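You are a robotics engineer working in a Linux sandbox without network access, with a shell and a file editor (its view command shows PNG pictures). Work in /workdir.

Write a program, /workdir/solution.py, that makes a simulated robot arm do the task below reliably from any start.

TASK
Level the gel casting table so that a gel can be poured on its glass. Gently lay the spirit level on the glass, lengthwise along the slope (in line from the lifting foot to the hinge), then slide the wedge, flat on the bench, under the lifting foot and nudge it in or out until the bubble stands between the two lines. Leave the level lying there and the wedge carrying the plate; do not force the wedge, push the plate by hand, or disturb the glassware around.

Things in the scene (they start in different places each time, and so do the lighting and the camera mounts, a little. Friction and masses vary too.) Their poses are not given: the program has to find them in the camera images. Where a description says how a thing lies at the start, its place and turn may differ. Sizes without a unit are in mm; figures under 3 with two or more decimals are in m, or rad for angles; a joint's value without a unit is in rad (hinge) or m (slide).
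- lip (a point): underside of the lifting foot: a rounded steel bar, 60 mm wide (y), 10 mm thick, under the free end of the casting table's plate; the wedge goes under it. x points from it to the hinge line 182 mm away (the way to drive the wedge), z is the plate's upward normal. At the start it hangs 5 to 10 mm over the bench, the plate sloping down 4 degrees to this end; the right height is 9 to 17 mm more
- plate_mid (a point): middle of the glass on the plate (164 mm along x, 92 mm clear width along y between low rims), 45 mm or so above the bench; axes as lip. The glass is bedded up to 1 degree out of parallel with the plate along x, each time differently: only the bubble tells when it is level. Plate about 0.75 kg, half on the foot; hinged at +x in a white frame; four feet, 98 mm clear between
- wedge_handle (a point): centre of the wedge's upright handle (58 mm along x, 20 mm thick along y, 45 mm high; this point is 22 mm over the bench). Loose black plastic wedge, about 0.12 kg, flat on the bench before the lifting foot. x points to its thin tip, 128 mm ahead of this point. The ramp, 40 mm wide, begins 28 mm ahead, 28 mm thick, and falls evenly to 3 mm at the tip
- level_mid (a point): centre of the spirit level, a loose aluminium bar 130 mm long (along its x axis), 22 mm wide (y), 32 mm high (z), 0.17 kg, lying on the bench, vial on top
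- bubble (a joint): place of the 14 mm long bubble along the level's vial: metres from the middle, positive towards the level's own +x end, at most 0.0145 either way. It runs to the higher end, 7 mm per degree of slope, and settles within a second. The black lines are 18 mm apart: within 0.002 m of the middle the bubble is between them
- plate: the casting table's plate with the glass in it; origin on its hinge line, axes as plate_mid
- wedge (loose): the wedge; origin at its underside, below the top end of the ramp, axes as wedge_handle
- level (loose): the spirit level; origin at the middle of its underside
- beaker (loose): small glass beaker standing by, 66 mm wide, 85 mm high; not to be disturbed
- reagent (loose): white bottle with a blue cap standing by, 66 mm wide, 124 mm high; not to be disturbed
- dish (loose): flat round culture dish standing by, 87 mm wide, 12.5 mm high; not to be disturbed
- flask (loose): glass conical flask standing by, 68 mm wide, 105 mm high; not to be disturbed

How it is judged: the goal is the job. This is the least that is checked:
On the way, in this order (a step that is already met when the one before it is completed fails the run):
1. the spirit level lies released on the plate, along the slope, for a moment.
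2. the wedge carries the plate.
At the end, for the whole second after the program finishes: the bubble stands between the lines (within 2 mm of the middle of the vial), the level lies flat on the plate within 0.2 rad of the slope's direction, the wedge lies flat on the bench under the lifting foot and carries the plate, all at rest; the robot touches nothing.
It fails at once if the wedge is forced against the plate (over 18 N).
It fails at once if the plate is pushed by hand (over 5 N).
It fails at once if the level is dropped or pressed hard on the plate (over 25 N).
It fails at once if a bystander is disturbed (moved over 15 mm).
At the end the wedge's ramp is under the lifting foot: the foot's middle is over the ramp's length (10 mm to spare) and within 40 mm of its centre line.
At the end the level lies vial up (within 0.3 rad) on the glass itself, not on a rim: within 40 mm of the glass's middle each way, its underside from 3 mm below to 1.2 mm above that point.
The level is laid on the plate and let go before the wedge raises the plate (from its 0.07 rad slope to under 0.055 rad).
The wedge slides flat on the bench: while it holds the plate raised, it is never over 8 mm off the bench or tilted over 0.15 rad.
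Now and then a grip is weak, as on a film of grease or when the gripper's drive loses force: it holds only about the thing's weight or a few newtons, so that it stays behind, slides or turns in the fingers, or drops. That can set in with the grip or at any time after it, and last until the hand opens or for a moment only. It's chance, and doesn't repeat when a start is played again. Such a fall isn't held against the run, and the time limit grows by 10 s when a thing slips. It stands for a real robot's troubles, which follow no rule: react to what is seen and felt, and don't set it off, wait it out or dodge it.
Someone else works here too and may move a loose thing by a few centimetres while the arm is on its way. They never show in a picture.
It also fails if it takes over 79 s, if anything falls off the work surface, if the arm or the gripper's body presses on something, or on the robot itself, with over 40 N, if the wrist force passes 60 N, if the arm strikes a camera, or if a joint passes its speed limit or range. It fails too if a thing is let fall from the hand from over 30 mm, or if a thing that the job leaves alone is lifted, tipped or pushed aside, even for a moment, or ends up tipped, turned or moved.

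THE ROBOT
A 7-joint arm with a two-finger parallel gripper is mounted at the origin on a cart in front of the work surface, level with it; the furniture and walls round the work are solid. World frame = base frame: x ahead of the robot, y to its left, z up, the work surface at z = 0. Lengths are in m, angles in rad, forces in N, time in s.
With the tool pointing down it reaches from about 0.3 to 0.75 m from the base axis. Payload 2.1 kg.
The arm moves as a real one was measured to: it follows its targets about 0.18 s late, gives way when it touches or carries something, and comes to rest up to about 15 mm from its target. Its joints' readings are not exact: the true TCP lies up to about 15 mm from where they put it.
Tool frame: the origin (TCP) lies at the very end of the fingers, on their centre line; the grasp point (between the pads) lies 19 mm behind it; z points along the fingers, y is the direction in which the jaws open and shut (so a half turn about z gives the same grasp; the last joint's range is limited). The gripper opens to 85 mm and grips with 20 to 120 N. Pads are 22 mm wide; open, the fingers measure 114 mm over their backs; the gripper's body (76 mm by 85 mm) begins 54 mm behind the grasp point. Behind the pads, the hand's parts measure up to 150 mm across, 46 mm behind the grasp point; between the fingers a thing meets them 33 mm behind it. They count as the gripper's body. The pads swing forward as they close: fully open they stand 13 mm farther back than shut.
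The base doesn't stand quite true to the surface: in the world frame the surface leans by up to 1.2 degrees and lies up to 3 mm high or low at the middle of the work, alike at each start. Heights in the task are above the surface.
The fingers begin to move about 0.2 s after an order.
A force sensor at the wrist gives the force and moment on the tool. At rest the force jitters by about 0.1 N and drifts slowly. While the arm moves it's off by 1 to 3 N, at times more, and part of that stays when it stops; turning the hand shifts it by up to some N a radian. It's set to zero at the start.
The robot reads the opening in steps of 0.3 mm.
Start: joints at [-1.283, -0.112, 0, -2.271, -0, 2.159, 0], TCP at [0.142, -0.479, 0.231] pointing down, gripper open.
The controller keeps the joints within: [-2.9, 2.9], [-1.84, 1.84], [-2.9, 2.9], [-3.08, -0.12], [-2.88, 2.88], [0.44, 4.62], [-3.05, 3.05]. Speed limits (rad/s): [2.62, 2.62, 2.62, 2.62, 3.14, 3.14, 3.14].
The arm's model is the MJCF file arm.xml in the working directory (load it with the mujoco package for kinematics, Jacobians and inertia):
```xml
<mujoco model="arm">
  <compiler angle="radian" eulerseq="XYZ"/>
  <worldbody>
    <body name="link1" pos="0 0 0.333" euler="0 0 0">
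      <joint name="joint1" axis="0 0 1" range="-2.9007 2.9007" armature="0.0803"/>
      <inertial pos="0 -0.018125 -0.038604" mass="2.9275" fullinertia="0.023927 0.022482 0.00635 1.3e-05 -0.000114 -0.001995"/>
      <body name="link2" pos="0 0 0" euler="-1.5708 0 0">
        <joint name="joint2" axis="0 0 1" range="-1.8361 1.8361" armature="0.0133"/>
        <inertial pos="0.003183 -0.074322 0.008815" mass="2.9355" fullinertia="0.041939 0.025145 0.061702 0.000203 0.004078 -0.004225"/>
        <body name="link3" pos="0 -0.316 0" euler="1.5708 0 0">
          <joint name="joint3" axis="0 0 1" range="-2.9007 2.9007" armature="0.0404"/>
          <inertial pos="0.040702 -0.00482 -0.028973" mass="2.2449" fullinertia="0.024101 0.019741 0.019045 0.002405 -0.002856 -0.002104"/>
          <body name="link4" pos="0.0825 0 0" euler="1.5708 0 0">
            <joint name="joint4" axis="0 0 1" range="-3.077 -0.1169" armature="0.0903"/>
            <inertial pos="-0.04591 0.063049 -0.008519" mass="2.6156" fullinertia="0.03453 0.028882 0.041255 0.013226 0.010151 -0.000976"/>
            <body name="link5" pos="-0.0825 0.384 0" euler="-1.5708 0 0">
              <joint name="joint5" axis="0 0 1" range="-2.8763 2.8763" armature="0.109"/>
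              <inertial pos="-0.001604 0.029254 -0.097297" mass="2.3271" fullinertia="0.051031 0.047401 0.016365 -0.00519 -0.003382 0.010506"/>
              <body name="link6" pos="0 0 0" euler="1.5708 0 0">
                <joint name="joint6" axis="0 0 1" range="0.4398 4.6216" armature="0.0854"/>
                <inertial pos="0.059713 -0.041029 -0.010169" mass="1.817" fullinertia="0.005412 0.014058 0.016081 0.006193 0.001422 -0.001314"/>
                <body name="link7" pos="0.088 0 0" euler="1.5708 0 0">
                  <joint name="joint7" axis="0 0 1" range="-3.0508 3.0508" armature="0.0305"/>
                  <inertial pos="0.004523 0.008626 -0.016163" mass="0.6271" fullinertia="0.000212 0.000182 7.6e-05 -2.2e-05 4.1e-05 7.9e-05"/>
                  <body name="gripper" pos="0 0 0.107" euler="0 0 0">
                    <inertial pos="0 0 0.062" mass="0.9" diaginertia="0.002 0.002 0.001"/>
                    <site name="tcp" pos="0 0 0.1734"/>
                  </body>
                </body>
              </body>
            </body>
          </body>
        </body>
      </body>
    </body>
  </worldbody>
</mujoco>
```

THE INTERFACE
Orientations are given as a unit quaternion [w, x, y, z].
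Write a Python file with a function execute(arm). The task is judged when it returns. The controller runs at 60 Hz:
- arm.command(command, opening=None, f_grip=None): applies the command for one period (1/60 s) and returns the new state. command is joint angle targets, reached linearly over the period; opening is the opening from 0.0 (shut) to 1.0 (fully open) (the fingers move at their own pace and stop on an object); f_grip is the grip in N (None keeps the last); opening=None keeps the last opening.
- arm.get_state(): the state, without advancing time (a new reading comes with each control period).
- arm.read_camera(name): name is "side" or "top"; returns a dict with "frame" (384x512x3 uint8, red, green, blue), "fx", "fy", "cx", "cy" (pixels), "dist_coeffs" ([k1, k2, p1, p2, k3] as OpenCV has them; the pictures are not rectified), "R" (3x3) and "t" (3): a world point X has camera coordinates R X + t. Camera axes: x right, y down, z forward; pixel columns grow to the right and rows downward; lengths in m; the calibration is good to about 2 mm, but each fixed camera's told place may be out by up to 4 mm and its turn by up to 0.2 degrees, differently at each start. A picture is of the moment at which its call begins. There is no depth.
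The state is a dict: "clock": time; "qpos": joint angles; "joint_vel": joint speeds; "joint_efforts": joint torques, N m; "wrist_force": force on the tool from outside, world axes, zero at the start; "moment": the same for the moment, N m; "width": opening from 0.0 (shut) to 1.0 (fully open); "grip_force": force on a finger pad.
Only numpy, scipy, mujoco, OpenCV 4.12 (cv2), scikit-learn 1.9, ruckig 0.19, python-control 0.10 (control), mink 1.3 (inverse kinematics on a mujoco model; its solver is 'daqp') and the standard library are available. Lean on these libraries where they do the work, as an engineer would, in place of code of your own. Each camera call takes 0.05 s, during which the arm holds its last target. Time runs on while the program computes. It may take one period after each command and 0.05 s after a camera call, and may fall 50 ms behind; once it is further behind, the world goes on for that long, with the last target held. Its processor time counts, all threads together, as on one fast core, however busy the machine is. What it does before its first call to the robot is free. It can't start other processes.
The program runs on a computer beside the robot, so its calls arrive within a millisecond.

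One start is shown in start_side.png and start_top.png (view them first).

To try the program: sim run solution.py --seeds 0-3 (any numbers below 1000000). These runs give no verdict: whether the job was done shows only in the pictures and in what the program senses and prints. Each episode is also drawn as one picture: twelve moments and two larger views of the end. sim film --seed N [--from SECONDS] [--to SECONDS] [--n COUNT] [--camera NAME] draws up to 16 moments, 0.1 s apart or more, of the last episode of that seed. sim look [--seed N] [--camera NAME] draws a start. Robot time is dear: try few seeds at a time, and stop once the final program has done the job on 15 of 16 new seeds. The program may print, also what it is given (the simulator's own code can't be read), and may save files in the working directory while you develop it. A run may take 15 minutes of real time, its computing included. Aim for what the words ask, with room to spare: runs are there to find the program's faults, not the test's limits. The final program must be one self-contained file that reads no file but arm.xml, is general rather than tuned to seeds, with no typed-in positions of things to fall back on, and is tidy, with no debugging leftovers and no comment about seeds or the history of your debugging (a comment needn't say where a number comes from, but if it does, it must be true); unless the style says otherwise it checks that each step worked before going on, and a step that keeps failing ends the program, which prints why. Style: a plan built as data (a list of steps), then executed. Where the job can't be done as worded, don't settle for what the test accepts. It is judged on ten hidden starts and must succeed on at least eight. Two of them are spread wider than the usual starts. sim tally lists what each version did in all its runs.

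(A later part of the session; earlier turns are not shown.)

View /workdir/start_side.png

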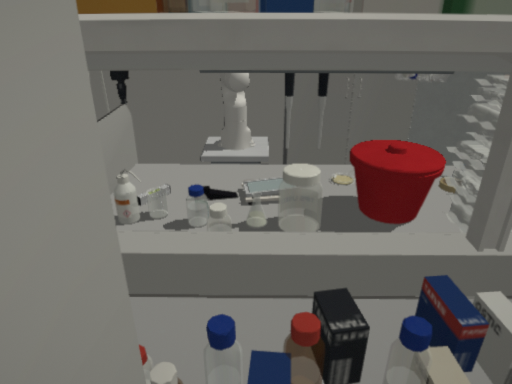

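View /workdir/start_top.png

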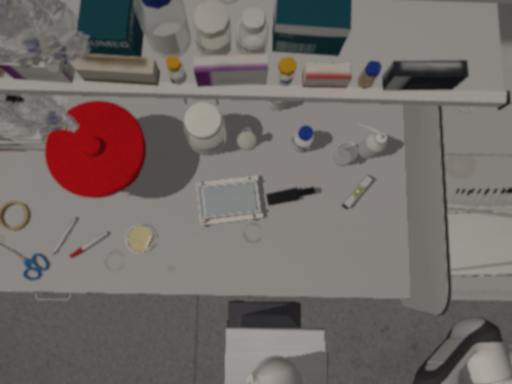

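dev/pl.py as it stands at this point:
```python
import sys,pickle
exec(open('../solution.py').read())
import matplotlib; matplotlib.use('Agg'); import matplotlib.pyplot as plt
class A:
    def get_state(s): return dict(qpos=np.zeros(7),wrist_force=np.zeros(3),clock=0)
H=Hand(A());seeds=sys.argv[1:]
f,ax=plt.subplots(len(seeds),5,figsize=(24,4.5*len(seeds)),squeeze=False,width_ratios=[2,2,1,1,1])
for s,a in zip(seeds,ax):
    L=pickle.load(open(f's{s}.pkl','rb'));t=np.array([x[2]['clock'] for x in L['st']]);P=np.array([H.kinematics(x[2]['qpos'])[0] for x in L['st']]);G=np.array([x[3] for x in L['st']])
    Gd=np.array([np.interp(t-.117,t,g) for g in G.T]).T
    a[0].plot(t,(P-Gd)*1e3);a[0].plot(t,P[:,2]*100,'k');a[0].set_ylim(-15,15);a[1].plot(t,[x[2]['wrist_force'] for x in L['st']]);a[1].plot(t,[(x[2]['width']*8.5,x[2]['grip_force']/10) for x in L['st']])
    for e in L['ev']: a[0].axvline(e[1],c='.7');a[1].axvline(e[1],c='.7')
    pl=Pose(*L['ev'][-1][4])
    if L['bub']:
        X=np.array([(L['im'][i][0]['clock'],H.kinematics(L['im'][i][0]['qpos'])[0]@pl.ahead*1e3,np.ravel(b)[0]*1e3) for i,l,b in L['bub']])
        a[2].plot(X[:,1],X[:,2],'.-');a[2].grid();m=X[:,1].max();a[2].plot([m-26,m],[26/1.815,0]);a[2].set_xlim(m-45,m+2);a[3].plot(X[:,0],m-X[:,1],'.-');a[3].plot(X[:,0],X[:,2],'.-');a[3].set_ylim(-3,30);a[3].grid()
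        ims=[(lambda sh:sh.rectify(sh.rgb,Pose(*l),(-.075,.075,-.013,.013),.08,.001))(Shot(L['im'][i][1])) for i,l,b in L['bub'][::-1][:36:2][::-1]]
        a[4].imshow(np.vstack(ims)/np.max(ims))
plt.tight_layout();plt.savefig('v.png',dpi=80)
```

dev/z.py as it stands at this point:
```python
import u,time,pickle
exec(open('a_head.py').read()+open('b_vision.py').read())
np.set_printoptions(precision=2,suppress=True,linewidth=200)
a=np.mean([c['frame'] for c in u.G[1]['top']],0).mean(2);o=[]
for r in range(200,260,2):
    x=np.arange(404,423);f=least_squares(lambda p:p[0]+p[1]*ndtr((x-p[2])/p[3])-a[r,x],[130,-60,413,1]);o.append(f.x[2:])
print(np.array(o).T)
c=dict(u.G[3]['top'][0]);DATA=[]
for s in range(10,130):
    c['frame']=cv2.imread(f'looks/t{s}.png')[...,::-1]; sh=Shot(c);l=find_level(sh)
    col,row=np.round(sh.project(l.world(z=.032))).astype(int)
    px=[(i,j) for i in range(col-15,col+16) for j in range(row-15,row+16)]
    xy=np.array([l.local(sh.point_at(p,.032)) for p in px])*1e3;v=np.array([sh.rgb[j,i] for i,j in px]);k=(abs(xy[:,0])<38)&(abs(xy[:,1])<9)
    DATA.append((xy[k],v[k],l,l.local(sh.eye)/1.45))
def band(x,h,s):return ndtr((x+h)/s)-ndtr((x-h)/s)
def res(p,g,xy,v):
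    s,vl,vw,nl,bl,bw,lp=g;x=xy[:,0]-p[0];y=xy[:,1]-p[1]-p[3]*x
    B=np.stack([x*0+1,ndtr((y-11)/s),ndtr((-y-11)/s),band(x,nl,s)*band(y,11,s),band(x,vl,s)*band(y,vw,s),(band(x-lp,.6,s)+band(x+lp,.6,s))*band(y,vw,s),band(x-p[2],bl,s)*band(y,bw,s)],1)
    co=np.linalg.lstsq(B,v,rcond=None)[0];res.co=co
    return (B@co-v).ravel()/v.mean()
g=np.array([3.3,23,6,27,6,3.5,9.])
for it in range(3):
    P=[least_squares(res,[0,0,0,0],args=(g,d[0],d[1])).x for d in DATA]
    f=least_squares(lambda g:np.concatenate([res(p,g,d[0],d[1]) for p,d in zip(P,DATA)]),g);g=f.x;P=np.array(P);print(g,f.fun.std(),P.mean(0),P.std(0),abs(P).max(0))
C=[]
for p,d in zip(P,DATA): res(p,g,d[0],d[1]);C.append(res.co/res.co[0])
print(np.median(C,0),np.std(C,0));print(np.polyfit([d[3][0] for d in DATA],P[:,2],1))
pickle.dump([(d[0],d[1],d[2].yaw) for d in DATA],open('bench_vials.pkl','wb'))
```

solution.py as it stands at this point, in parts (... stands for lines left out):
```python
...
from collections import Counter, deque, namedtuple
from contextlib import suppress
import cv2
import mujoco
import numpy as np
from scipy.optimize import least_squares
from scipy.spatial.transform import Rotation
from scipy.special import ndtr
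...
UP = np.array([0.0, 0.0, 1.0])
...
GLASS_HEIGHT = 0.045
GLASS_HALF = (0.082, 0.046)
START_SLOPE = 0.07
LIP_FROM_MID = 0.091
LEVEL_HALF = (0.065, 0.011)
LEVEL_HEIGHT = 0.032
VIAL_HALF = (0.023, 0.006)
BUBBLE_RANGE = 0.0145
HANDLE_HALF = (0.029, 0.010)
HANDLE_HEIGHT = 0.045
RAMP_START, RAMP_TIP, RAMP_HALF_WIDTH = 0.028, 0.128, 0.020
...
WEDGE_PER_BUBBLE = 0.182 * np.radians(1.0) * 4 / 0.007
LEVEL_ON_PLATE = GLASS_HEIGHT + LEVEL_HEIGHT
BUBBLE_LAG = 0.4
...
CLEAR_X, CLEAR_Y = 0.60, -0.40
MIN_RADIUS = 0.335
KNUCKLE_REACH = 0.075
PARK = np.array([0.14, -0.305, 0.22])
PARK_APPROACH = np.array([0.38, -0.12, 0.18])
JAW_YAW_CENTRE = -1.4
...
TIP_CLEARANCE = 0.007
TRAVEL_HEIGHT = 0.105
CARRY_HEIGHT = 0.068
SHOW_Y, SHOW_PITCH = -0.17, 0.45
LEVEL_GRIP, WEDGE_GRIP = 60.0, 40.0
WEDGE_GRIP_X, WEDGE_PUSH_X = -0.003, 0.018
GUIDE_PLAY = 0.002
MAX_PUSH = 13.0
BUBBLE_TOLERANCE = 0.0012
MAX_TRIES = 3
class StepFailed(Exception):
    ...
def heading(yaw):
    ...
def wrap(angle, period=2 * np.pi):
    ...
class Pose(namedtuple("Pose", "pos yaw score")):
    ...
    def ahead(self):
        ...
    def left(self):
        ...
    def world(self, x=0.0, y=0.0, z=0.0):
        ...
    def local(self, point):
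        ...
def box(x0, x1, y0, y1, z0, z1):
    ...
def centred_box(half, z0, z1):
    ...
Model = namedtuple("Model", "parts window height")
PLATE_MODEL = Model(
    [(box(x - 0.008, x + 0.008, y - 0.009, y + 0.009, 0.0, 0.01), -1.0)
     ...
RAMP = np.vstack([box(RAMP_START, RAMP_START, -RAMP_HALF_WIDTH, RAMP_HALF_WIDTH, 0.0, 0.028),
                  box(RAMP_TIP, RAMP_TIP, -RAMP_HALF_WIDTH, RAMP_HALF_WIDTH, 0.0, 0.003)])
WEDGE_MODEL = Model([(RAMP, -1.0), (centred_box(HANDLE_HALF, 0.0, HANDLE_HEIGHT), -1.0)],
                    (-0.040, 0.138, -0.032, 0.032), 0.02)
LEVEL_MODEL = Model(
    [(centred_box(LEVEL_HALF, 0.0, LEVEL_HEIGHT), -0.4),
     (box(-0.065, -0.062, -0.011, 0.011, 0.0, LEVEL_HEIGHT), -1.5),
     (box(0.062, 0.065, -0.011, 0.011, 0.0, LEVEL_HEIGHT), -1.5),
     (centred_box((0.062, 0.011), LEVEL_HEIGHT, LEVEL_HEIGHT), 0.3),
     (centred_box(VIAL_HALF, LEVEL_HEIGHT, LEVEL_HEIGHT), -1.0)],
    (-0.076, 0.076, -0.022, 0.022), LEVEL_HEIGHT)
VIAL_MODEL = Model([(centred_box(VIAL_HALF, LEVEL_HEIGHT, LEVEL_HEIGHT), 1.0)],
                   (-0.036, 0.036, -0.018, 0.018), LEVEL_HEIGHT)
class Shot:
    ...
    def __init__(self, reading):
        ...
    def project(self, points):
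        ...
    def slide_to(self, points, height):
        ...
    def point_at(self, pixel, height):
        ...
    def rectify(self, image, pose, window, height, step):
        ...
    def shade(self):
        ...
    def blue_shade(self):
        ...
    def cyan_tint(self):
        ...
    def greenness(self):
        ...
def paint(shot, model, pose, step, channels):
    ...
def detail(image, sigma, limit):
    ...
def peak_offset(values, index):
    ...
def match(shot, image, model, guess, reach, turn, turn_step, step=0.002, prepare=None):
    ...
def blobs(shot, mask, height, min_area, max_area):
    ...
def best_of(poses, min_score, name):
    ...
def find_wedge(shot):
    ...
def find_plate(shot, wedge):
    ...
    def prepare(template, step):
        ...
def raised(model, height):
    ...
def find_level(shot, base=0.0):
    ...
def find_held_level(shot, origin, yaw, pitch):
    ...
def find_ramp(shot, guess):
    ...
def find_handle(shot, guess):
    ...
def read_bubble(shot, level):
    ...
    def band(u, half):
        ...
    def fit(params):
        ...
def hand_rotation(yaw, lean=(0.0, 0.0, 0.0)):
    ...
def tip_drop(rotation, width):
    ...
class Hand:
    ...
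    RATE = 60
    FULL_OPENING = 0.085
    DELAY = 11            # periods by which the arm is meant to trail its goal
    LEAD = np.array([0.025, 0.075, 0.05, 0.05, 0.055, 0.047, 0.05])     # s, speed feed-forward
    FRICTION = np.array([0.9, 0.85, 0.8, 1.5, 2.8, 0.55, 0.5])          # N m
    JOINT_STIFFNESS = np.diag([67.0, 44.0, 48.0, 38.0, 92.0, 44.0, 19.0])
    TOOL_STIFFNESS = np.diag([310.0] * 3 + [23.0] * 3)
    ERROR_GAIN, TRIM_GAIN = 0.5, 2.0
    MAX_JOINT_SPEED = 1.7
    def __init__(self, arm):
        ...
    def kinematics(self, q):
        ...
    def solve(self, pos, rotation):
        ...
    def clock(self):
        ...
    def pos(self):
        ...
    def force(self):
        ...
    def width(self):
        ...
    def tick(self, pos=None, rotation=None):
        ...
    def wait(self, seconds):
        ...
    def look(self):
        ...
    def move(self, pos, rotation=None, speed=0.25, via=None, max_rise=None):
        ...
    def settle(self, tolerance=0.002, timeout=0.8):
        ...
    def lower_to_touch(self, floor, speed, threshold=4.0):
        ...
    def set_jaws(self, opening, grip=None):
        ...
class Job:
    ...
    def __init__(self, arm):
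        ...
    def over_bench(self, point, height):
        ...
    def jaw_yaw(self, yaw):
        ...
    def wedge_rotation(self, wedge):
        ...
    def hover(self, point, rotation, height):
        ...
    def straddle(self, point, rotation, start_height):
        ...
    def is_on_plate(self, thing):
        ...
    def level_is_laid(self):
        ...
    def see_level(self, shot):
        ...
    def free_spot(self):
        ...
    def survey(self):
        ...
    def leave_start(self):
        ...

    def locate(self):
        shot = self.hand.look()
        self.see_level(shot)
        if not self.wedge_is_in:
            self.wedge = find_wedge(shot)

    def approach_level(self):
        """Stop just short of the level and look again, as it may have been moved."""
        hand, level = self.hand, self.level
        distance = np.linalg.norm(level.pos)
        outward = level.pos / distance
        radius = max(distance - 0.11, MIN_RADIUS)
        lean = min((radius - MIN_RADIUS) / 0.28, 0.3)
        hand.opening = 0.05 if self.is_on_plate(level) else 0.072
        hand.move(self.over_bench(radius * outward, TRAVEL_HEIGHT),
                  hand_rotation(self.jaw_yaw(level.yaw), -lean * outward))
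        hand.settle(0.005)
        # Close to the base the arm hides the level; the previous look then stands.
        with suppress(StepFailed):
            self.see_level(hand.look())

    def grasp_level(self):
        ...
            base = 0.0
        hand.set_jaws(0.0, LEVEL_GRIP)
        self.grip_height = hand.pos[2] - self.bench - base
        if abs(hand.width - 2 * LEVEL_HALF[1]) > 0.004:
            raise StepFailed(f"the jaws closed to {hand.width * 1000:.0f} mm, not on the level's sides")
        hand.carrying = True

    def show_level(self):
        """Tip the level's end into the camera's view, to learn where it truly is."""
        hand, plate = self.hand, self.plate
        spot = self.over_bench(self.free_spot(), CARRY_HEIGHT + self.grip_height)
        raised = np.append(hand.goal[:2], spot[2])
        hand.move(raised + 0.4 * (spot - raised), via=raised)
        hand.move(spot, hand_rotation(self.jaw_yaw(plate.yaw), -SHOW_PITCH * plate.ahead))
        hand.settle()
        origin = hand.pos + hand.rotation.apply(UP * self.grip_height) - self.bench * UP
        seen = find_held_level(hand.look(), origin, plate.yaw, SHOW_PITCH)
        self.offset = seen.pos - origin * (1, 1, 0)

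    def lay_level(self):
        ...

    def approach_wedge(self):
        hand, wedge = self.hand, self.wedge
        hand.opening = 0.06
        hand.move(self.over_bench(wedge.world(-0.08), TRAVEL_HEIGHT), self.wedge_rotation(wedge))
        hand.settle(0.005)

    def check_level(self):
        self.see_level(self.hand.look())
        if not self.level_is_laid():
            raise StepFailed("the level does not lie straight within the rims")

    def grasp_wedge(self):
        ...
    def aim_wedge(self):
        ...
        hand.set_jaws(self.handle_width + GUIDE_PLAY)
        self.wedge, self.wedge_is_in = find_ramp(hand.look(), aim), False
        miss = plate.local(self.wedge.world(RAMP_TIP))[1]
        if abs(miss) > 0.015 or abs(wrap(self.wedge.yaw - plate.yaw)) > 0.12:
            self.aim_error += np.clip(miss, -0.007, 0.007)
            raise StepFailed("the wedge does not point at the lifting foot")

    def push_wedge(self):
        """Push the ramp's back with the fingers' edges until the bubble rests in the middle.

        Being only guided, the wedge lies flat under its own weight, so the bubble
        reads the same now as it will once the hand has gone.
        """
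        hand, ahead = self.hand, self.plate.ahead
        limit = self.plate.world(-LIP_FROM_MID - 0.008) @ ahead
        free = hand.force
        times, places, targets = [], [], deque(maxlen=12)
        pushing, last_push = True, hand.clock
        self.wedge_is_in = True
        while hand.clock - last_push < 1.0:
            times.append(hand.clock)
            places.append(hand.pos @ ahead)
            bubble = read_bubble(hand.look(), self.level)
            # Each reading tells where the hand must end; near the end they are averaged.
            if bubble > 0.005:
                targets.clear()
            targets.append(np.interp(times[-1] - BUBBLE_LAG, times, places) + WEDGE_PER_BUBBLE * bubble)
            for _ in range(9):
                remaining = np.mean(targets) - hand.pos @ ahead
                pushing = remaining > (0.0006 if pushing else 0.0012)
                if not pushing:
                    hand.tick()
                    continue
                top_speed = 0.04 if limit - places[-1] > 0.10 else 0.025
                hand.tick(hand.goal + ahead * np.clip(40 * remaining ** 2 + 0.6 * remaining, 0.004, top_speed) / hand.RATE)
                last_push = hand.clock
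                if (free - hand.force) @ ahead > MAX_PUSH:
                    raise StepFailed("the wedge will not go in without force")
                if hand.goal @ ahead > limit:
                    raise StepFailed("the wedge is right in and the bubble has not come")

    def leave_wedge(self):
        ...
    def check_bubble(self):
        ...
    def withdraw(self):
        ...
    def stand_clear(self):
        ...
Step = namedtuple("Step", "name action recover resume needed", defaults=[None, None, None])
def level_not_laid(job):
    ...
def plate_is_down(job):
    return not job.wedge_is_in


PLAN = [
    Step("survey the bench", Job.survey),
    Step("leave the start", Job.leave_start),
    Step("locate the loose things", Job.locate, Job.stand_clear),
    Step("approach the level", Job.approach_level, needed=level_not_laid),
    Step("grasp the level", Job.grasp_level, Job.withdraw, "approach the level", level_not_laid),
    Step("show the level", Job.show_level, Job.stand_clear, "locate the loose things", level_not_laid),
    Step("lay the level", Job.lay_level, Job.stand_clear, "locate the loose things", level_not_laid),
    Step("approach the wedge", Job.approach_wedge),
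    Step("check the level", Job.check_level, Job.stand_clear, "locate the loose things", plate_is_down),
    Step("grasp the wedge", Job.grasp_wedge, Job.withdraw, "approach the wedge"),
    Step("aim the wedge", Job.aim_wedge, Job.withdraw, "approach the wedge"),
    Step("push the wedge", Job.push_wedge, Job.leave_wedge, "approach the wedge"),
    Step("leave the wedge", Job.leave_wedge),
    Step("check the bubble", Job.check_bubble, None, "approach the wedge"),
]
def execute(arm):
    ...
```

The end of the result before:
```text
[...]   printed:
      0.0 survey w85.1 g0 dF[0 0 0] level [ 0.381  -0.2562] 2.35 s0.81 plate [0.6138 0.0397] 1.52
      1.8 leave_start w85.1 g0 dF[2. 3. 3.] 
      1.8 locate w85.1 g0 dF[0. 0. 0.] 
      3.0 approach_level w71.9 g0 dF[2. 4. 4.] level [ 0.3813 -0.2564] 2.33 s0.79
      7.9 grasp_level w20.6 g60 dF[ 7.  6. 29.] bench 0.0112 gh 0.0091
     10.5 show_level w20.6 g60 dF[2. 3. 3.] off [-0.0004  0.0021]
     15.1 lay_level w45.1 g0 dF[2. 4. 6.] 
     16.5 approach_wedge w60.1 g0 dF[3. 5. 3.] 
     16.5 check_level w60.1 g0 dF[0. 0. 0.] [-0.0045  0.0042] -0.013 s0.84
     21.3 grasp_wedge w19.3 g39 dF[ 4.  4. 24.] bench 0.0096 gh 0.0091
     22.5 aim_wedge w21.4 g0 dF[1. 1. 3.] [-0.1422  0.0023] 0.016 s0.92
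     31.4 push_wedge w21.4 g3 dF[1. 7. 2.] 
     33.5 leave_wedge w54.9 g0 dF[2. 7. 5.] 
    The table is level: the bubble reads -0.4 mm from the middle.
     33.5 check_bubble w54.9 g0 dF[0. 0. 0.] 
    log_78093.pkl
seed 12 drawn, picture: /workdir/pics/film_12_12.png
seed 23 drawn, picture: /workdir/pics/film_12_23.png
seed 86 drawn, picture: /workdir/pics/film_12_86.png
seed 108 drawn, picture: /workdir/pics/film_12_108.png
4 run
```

```bash
cd /workdir/dev; python3 pl.py 108 86 12; cat > ims.py <<'E'
import sys,pickle,cv2,numpy as np
rows=[]
for s in sys.argv[1:]:
    L=pickle.load(open(f's{s}.pkl','rb'));r=[]
    for n in('approach_level','show_level','check_level','aim_wedge','push_wedge'):
        e=[e for e in L['ev'] if e[0]==n];f=L['im'][e[0][2]-1 if e else -2][1]['frame']
        im=cv2.resize(f[115:275,150:430,::-1],None,fx=1.4,fy=1.4,interpolation=cv2.INTER_CUBIC);cv2.putText(im,s+' '+n,(3,14),0,.5,(0,255,255));r.append(im)
    rows.append(np.hstack(r))
cv2.imwrite('w.png',np.vstack(rows))
E
python3 ims.py 108 86 23 12; cd ..; sim film --seed 108 --from 4 --to 10 --n 12 --camera side; sim tally
```

View /workdir/dev/v.png

View /workdir/dev/w.png

```text
picture: /workdir/pics/part_0_108.png
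version 1, dev/grab.py: 4 runs, on seeds 0-3; peak wrist force 0 N, highest fall 0 mm, largest shift of a thing to be left alone 0 mm
version 2, dev/e1.py: 2 runs, on seeds 0,2; peak wrist force 26 N, highest fall 0 mm, largest shift of a thing to be left alone 0 mm
version 3, dev/logged.py: 2 runs, on seeds 0,2; peak wrist force 13 N, highest fall 0 mm, largest shift of a thing to be left alone 0 mm
version 4, dev/logged.py: 4 runs, on seeds 12,23,86,108; peak wrist force 22 N, highest fall 0 mm, largest shift of a thing to be left alone 0 mm
The program as it stands hasn't run.
```

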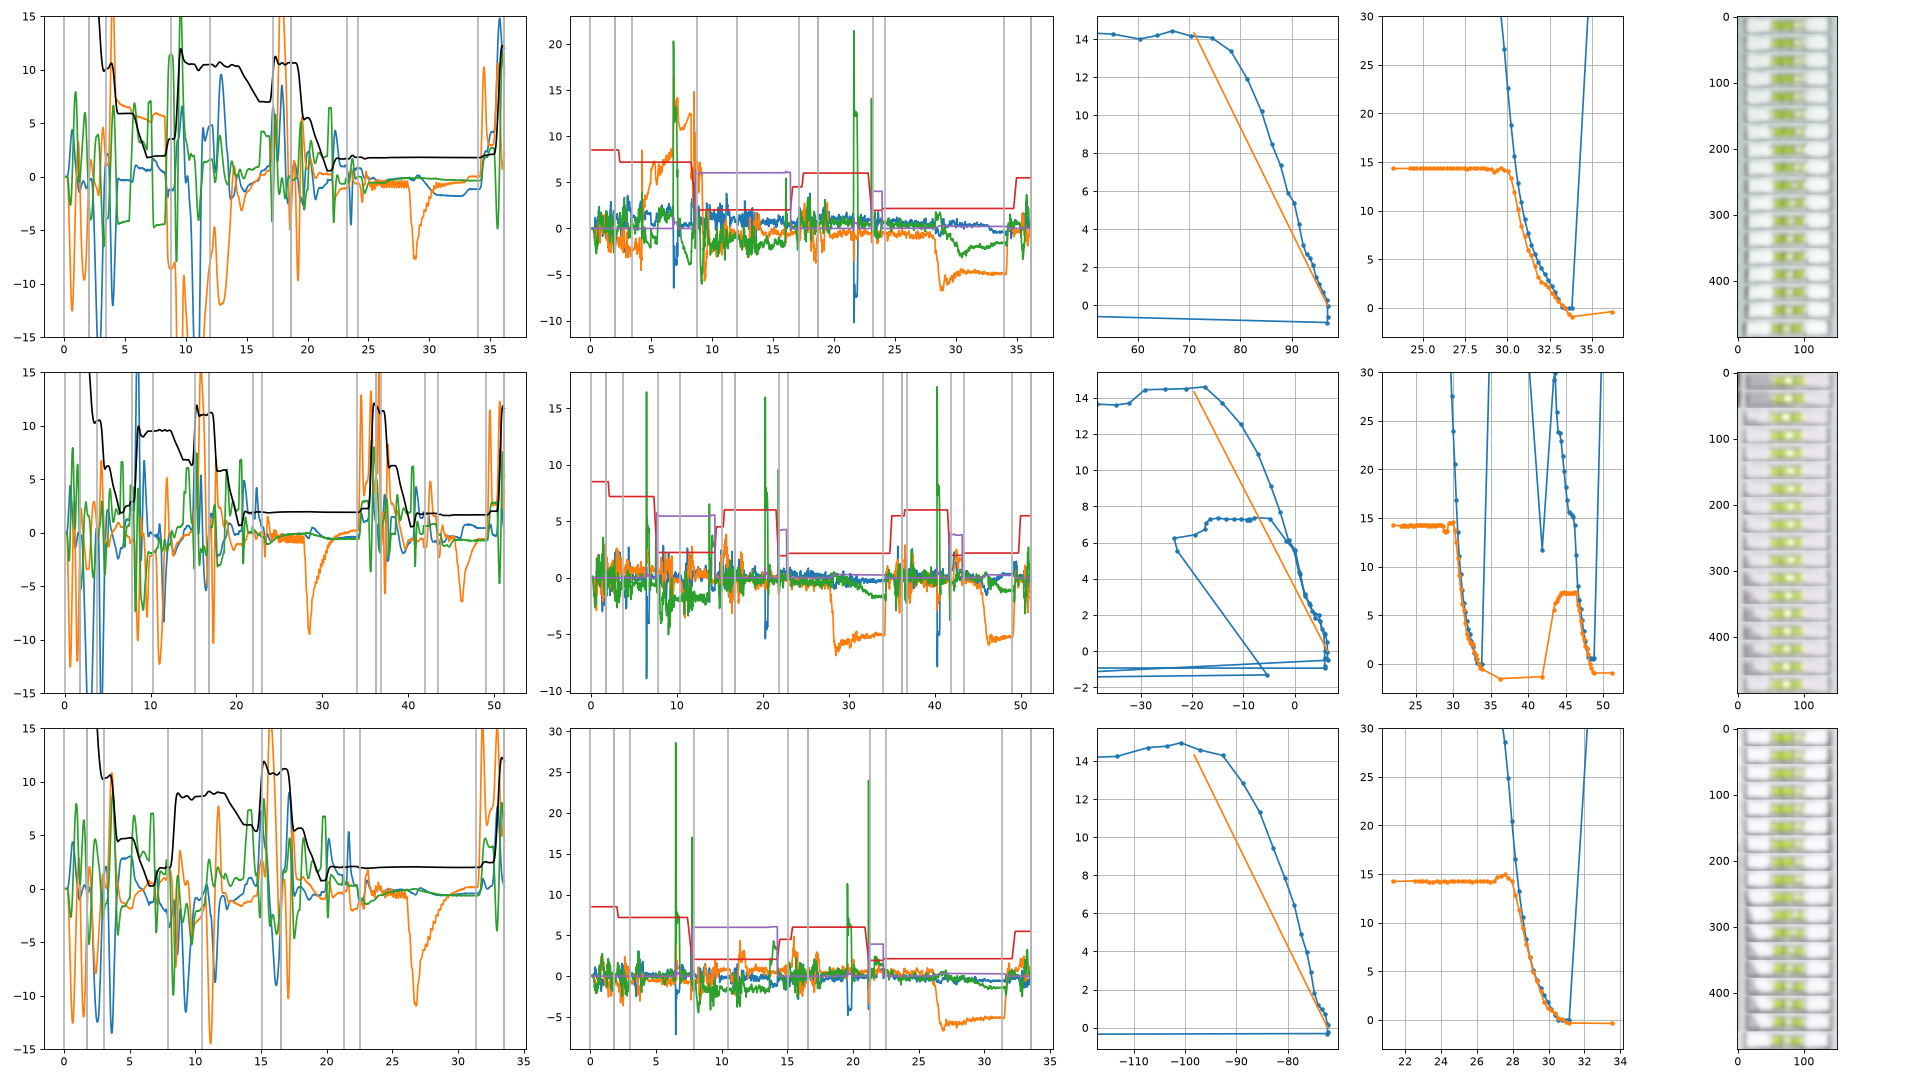

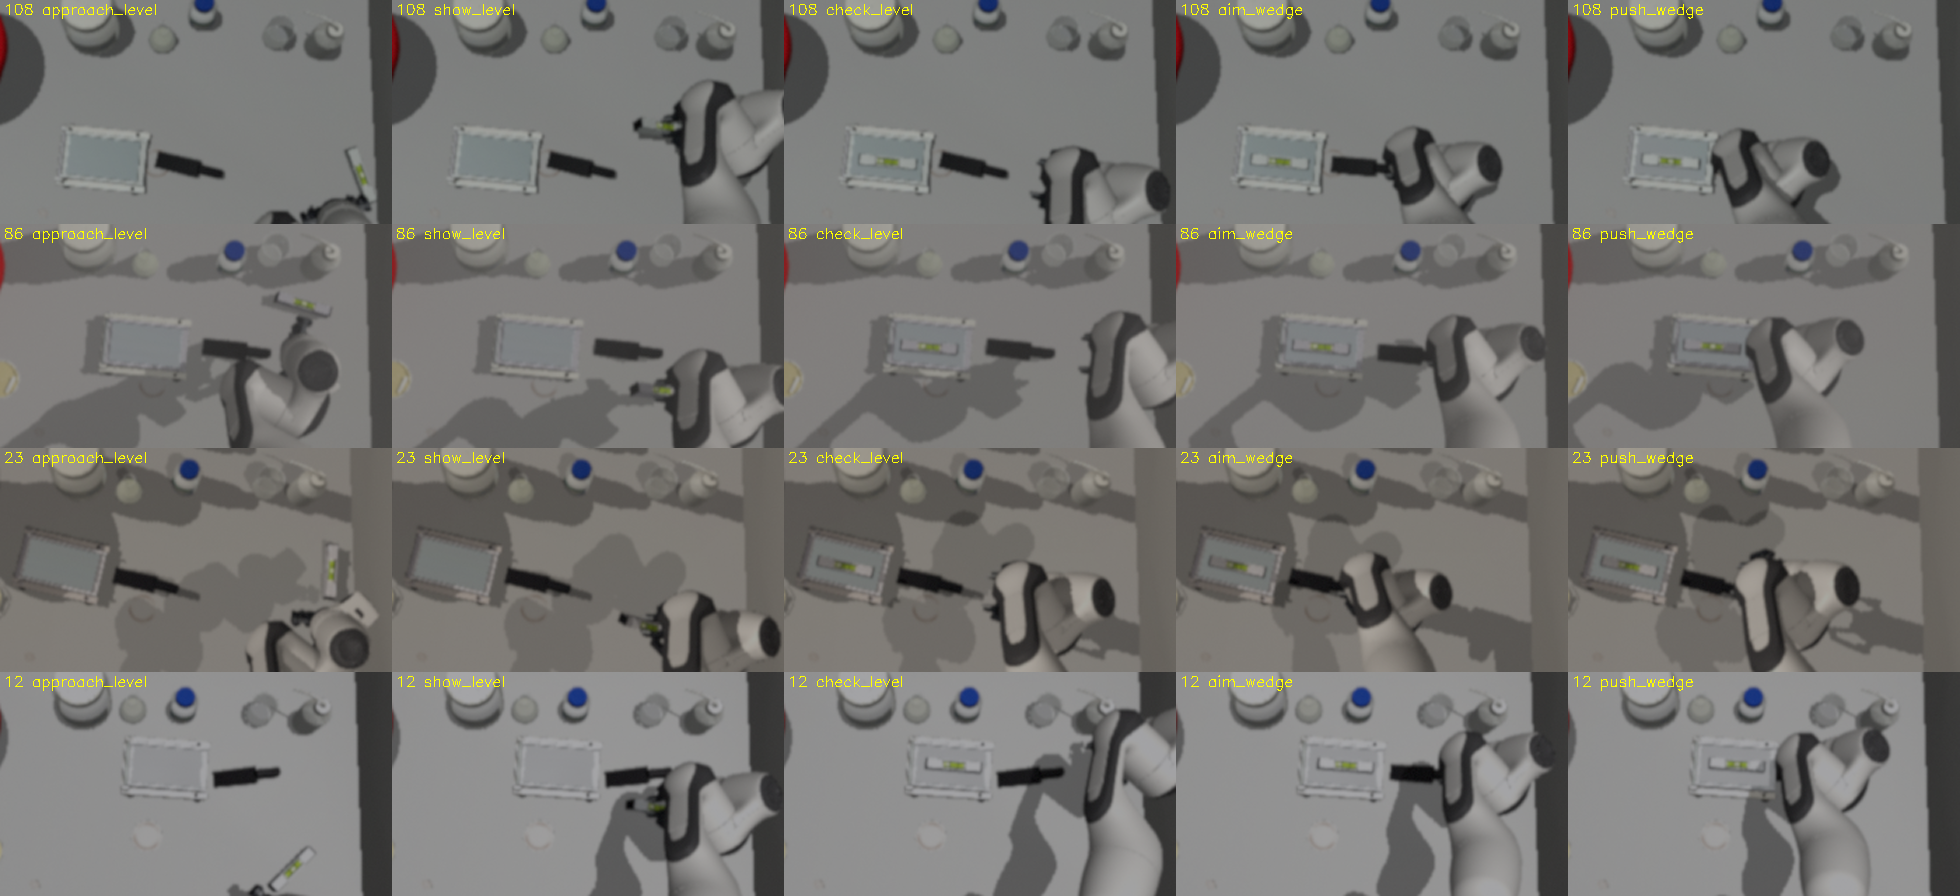

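```bash
cd /workdir/dev; mkdir -p old; cp s*.pkl old/; cat > est.py <<'E'
import pickle,glob,sys
exec(open('../solution.py').read())
np.set_printoptions(precision=2,suppress=True,linewidth=220)
class A:
    def get_state(s): return dict(qpos=np.zeros(7),wrist_force=np.zeros(3),clock=0)
H=Hand(A())
def cut(shot,level):
    col,row=np.round(shot.project(level.world(z=LEVEL_ON_PLATE))).astype(int);cols,rows=np.mgrid[col-14:col+15,row-14:row+15].reshape(2,-1)
    xy=1000*level.local(shot.point_at(np.c_[cols,rows],LEVEL_ON_PLATE));k=(abs(xy[:,0])<38)&(abs(xy[:,1])<9);return xy[k],shot.rgb[rows[k],cols[k]]
BENCH=[d[:2] for d in pickle.load(open('bench_vials.pkl','rb'))];SW={};SAT=[]
for f in sorted(glob.glob('old/s*.pkl')):
    L=pickle.load(open(f,'rb'));e=[e for e in L['ev'] if e[0]=='check_level'][-1];lv=Pose(*e[3]);pl=Pose(*e[5]);SAT.append(cut(Shot(L['im'][e[2]-1][1]),lv))
    ee=[e for e in L['ev'] if e[0]=='push_wedge']
    if not ee: continue
    t=np.array([x[2]['clock'] for x in L['st']]);P=np.array([H.kinematics(x[2]['qpos'])[0] for x in L['st']])@pl.ahead*1e3
    ii=range(ee[0][2]-28,ee[0][2]+(f not in('old/s0.pkl','old/s2.pkl')));SW[f[5:-4]]=(t,P,np.array([L['im'][i][0]['clock'] for i in ii]),[cut(Shot(L['im'][i][1]),lv) for i in ii])
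rng=np.random.default_rng(0)
def synth(b,shadow):
    a=rng.uniform(-.25,.25);i,j=np.mgrid[-12:13,-20:21]*3.1;R=lambda a,x,y:(x*np.cos(a)+y*np.sin(a),-x*np.sin(a)+y*np.cos(a));x,y=R(a,j+rng.uniform(0,3.1),i+rng.uniform(0,3.1))
    I=np.zeros(x.shape+(3,))+(.72,.78,.8);I[(y<0)&(y>-15)]=.55;I[abs(y)<11]=1;I[(abs(y)<11)&(abs(x)<25)]=.75;I[(abs(y)<5.6)&(abs(x)<22.3)]=(.83,.97,.2);I[((x-b)/7)**2+(y/4)**2<1]=(1.1,1.12,1.02);I[(abs(abs(x)-9.3)<.6)&(abs(y)<5.8)]=.15
    if shadow:I[R(rng.uniform(0,6.3),x-rng.uniform(-30,30),y)[0]>0]*=.62
    I=cv2.GaussianBlur(I**2.2,(0,0),.85)**(1/2.2)*140+rng.normal(0,.5,I.shape);x,y=R(rng.normal(0,.015),x+rng.normal(0,.7),y+rng.normal(0,.7));k=(abs(x)<38)&(abs(y)<9);return np.c_[x[k],y[k]],I[k]
SY=[[(b,synth(b,s)) for b in rng.uniform(-3,3,100)] for s in(0,1)]
def make(mode,gam=1,sg=3.2,bl=6.,lw=1):
  def band(u,h): return ndtr((u+h)/sg)-ndtr((u-h)/sg)
  def f(xy,rgb):
    x,y=xy.T;lin=(rgb/rgb.mean())**gam;lin=lin/np.median(lin[abs(x)>29],0)
    lum=(lin[:,0]+lin[:,1])/2;ch=lin[:,2]/lum
    def fit(p):
        u,v=x-p[0],y-p[1]-p[2]*x
        S=np.c_[band(u,22.2)*band(v,5.6),band(u-p[3],bl)*band(v,3),u*0+1,band(abs(u)-9.3,.6)*band(v,5.6),band(u,25)*band(v,11),ndtr((v-11)/sg),ndtr((-v-11)/sg)]
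        c=np.linalg.lstsq(S[:,:3],ch,rcond=None)[0];rc=S[:,:3]@c-ch
        Y=lin if mode=='rgb' else lum
        return rc,(S@np.linalg.lstsq(S,Y,rcond=None)[0]-Y).ravel()
    p=min([(0,0,0,b) for b in np.linspace(-15,15,11)],key=lambda p:(fit(p)[0]**2).sum())
    p=least_squares(lambda p:fit(p)[mode=='rgb'],p,method='lm',xtol=1e-3).x
    if mode=='mix':
        a,b=fit(p);w=lw*a.std()/b.std()*min(1,.035*gam/b.std());p=least_squares(lambda p:(lambda a,b:np.r_[a,w*b])(*fit(p)),p,method='lm',xtol=1e-3).x
    return p[3]
  return f
def ev(a):
    f=make(*a);b=np.array([f(*d) for d in BENCH]);s=np.array([f(*d) for d in SAT]);e=[np.array([f(*d)-b for b,d in S]) for S in SY];R={k:np.array([f(*d) for d in v[3]]) for k,v in SW.items()}
    def m(p):
        r=[]
        for o,(k,(t,P,tb,_)) in zip(p[2:],SW.items()):
            T=np.arange(tb[0],tb[-1]+.03,.02);W=np.maximum.accumulate(np.interp(T,t,P));x=14.5;O=[]
            for u in (W[-1]-W)/p[1]+o: x+=.02*(min(u,14.5)-x)/p[0];O.append(x)
            r+=list((np.interp(tb,T,O)-R[k])[R[k]<12])
        return np.array(r)
    g=least_squares(m,[.5,1.8]+[0]*len(SW))
    return f'{a} bench {b.mean():.2f} {b.std():.2f} {abs(b).max():.2f} sat {s} syn {[(round(float(x.std()),2),round(float(abs(x).max()),2)) for x in e]} dyn {g.x} {g.fun.std():.2f} last {np.array([r[-2:] for r in R.values()]).ravel()}'
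if __name__=='__main__':
    from multiprocessing import Pool
    for r in Pool(4).map(ev,[('rgb',1),('rgb',2.2),('rgb',2.2,2.8),('ch',1),('ch',2.2),('ch',2.2,2.8),('mix',1),('mix',2.2),('mix',2.2,2.8),('mix',2.2,2.8,6,2)]):print(r)
E
time OMP_NUM_THREADS=1 python3 est.py
```

```text
('rgb', 1) bench -0.06 0.43 1.17 sat [13.77 14.34 14.25 14.28 10.62 14.18] syn [(0.67, 1.57), (6.92, 20.28)] dyn [ 0.37  1.58 -0.65 -0.72 -0.46 -0.37 -0.57] 0.26 last [ 0.47 -0.22 -0.9  -0.37 -0.31 -0.35  0.62  0.23 -0.51 -1.59]
('rgb', 2.2) bench -0.06 0.77 6.10 sat [13.95 14.57 14.52 14.64  1.99 14.45] syn [(0.67, 1.75), (7.67, 24.25)] dyn [ 0.41  1.52 -1.   -1.13 -0.79 -0.81 -1.85] 0.34 last [ 0.38 -0.26 -1.15 -0.53 -0.47 -0.52  0.38 -0.08 -2.13 -1.68]
('rgb', 2.2, 2.8) bench -0.06 0.83 6.73 sat [14.07 14.69 14.64 14.76  1.7  14.53] syn [(0.67, 1.75), (9.03, 28.62)] dyn [ 0.42  1.51 -0.99 -1.17 -0.8  -0.87 -1.81] 0.31 last [ 0.39 -0.27 -1.28 -0.63 -0.52 -0.57  0.31 -0.15 -2.   -1.7 ]
('ch', 1) bench 0.03 0.37 0.96 sat [13.41 13.9  13.68 13.75 13.52 13.23] syn [(0.78, 2.08), (0.95, 2.66)] dyn [ 0.37  1.61 -0.5  -0.39 -0.13 -0.11 -0.85] 0.21 last [ 0.68 -0.27 -0.44 -0.1  -0.08 -0.1   1.15  0.96 -1.18 -1.39]
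('ch', 2.2) bench 0.03 0.37 0.95 sat [13.29 13.87 13.6  13.68 13.37 13.06] syn [(0.79, 2.01), (0.97, 2.77)] dyn [ 0.41  1.68 -0.53 -0.42 -0.21 -0.16 -0.86] 0.22 last [ 0.68 -0.31 -0.48 -0.11 -0.13 -0.14  1.16  0.96 -1.19 -1.41]
('ch', 2.2, 2.8) bench 0.03 0.37 0.92 sat [13.49 14.05 13.78 13.87 13.59 13.28] syn [(0.76, 1.86), (0.94, 2.67)] dyn [ 0.38  1.61 -0.51 -0.43 -0.17 -0.17 -0.87] 0.22 last [ 0.68 -0.32 -0.5  -0.14 -0.11 -0.13  1.14  0.95 -1.23 -1.44]
('mix', 1) bench 0.02 0.35 0.95 sat [13.5  13.93 13.77 13.79 13.52 13.35] syn [(0.66, 1.56), (0.95, 2.65)] dyn [ 0.37  1.61 -0.55 -0.55 -0.25 -0.22 -0.88] 0.20 last [ 0.56 -0.31 -0.61 -0.21 -0.17 -0.19  1.03  0.8  -1.18 -1.43]
('mix', 2.2) bench 0.01 0.35 0.93 sat [13.35 13.88 13.72 13.78 13.36 13.38] syn [(0.67, 1.65), (0.97, 2.76)] dyn [ 0.41  1.67 -0.58 -0.51 -0.33 -0.25 -0.9 ] 0.22 last [ 0.62 -0.33 -0.55 -0.17 -0.23 -0.24  1.04  0.82 -1.2  -1.54]
('mix', 2.2, 2.8) bench 0.01 0.35 0.91 sat [13.53 14.05 13.89 13.97 13.59 13.57] syn [(0.66, 1.63), (0.94, 2.65)] dyn [ 0.39  1.61 -0.58 -0.53 -0.31 -0.28 -0.93] 0.22 last [ 0.63 -0.34 -0.58 -0.2  -0.24 -0.25  1.01  0.79 -1.24 -1.59]
('mix', 2.2, 2.8, 6, 2) bench -0.03 0.41 1.10 sat [13.64 14.09 14.08 14.2  13.58 14.08] syn [(0.79, 2.34), (0.93, 2.61)] dyn [ 0.41  1.6  -0.69 -0.73 -0.56 -0.49 -1.04] 0.22 last [ 0.52 -0.36 -0.75 -0.32 -0.43 -0.46  0.74  0.42 -1.26 -1.78]

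real	0m13.595s
user	0m42.350s
sys	0m0.173s
```

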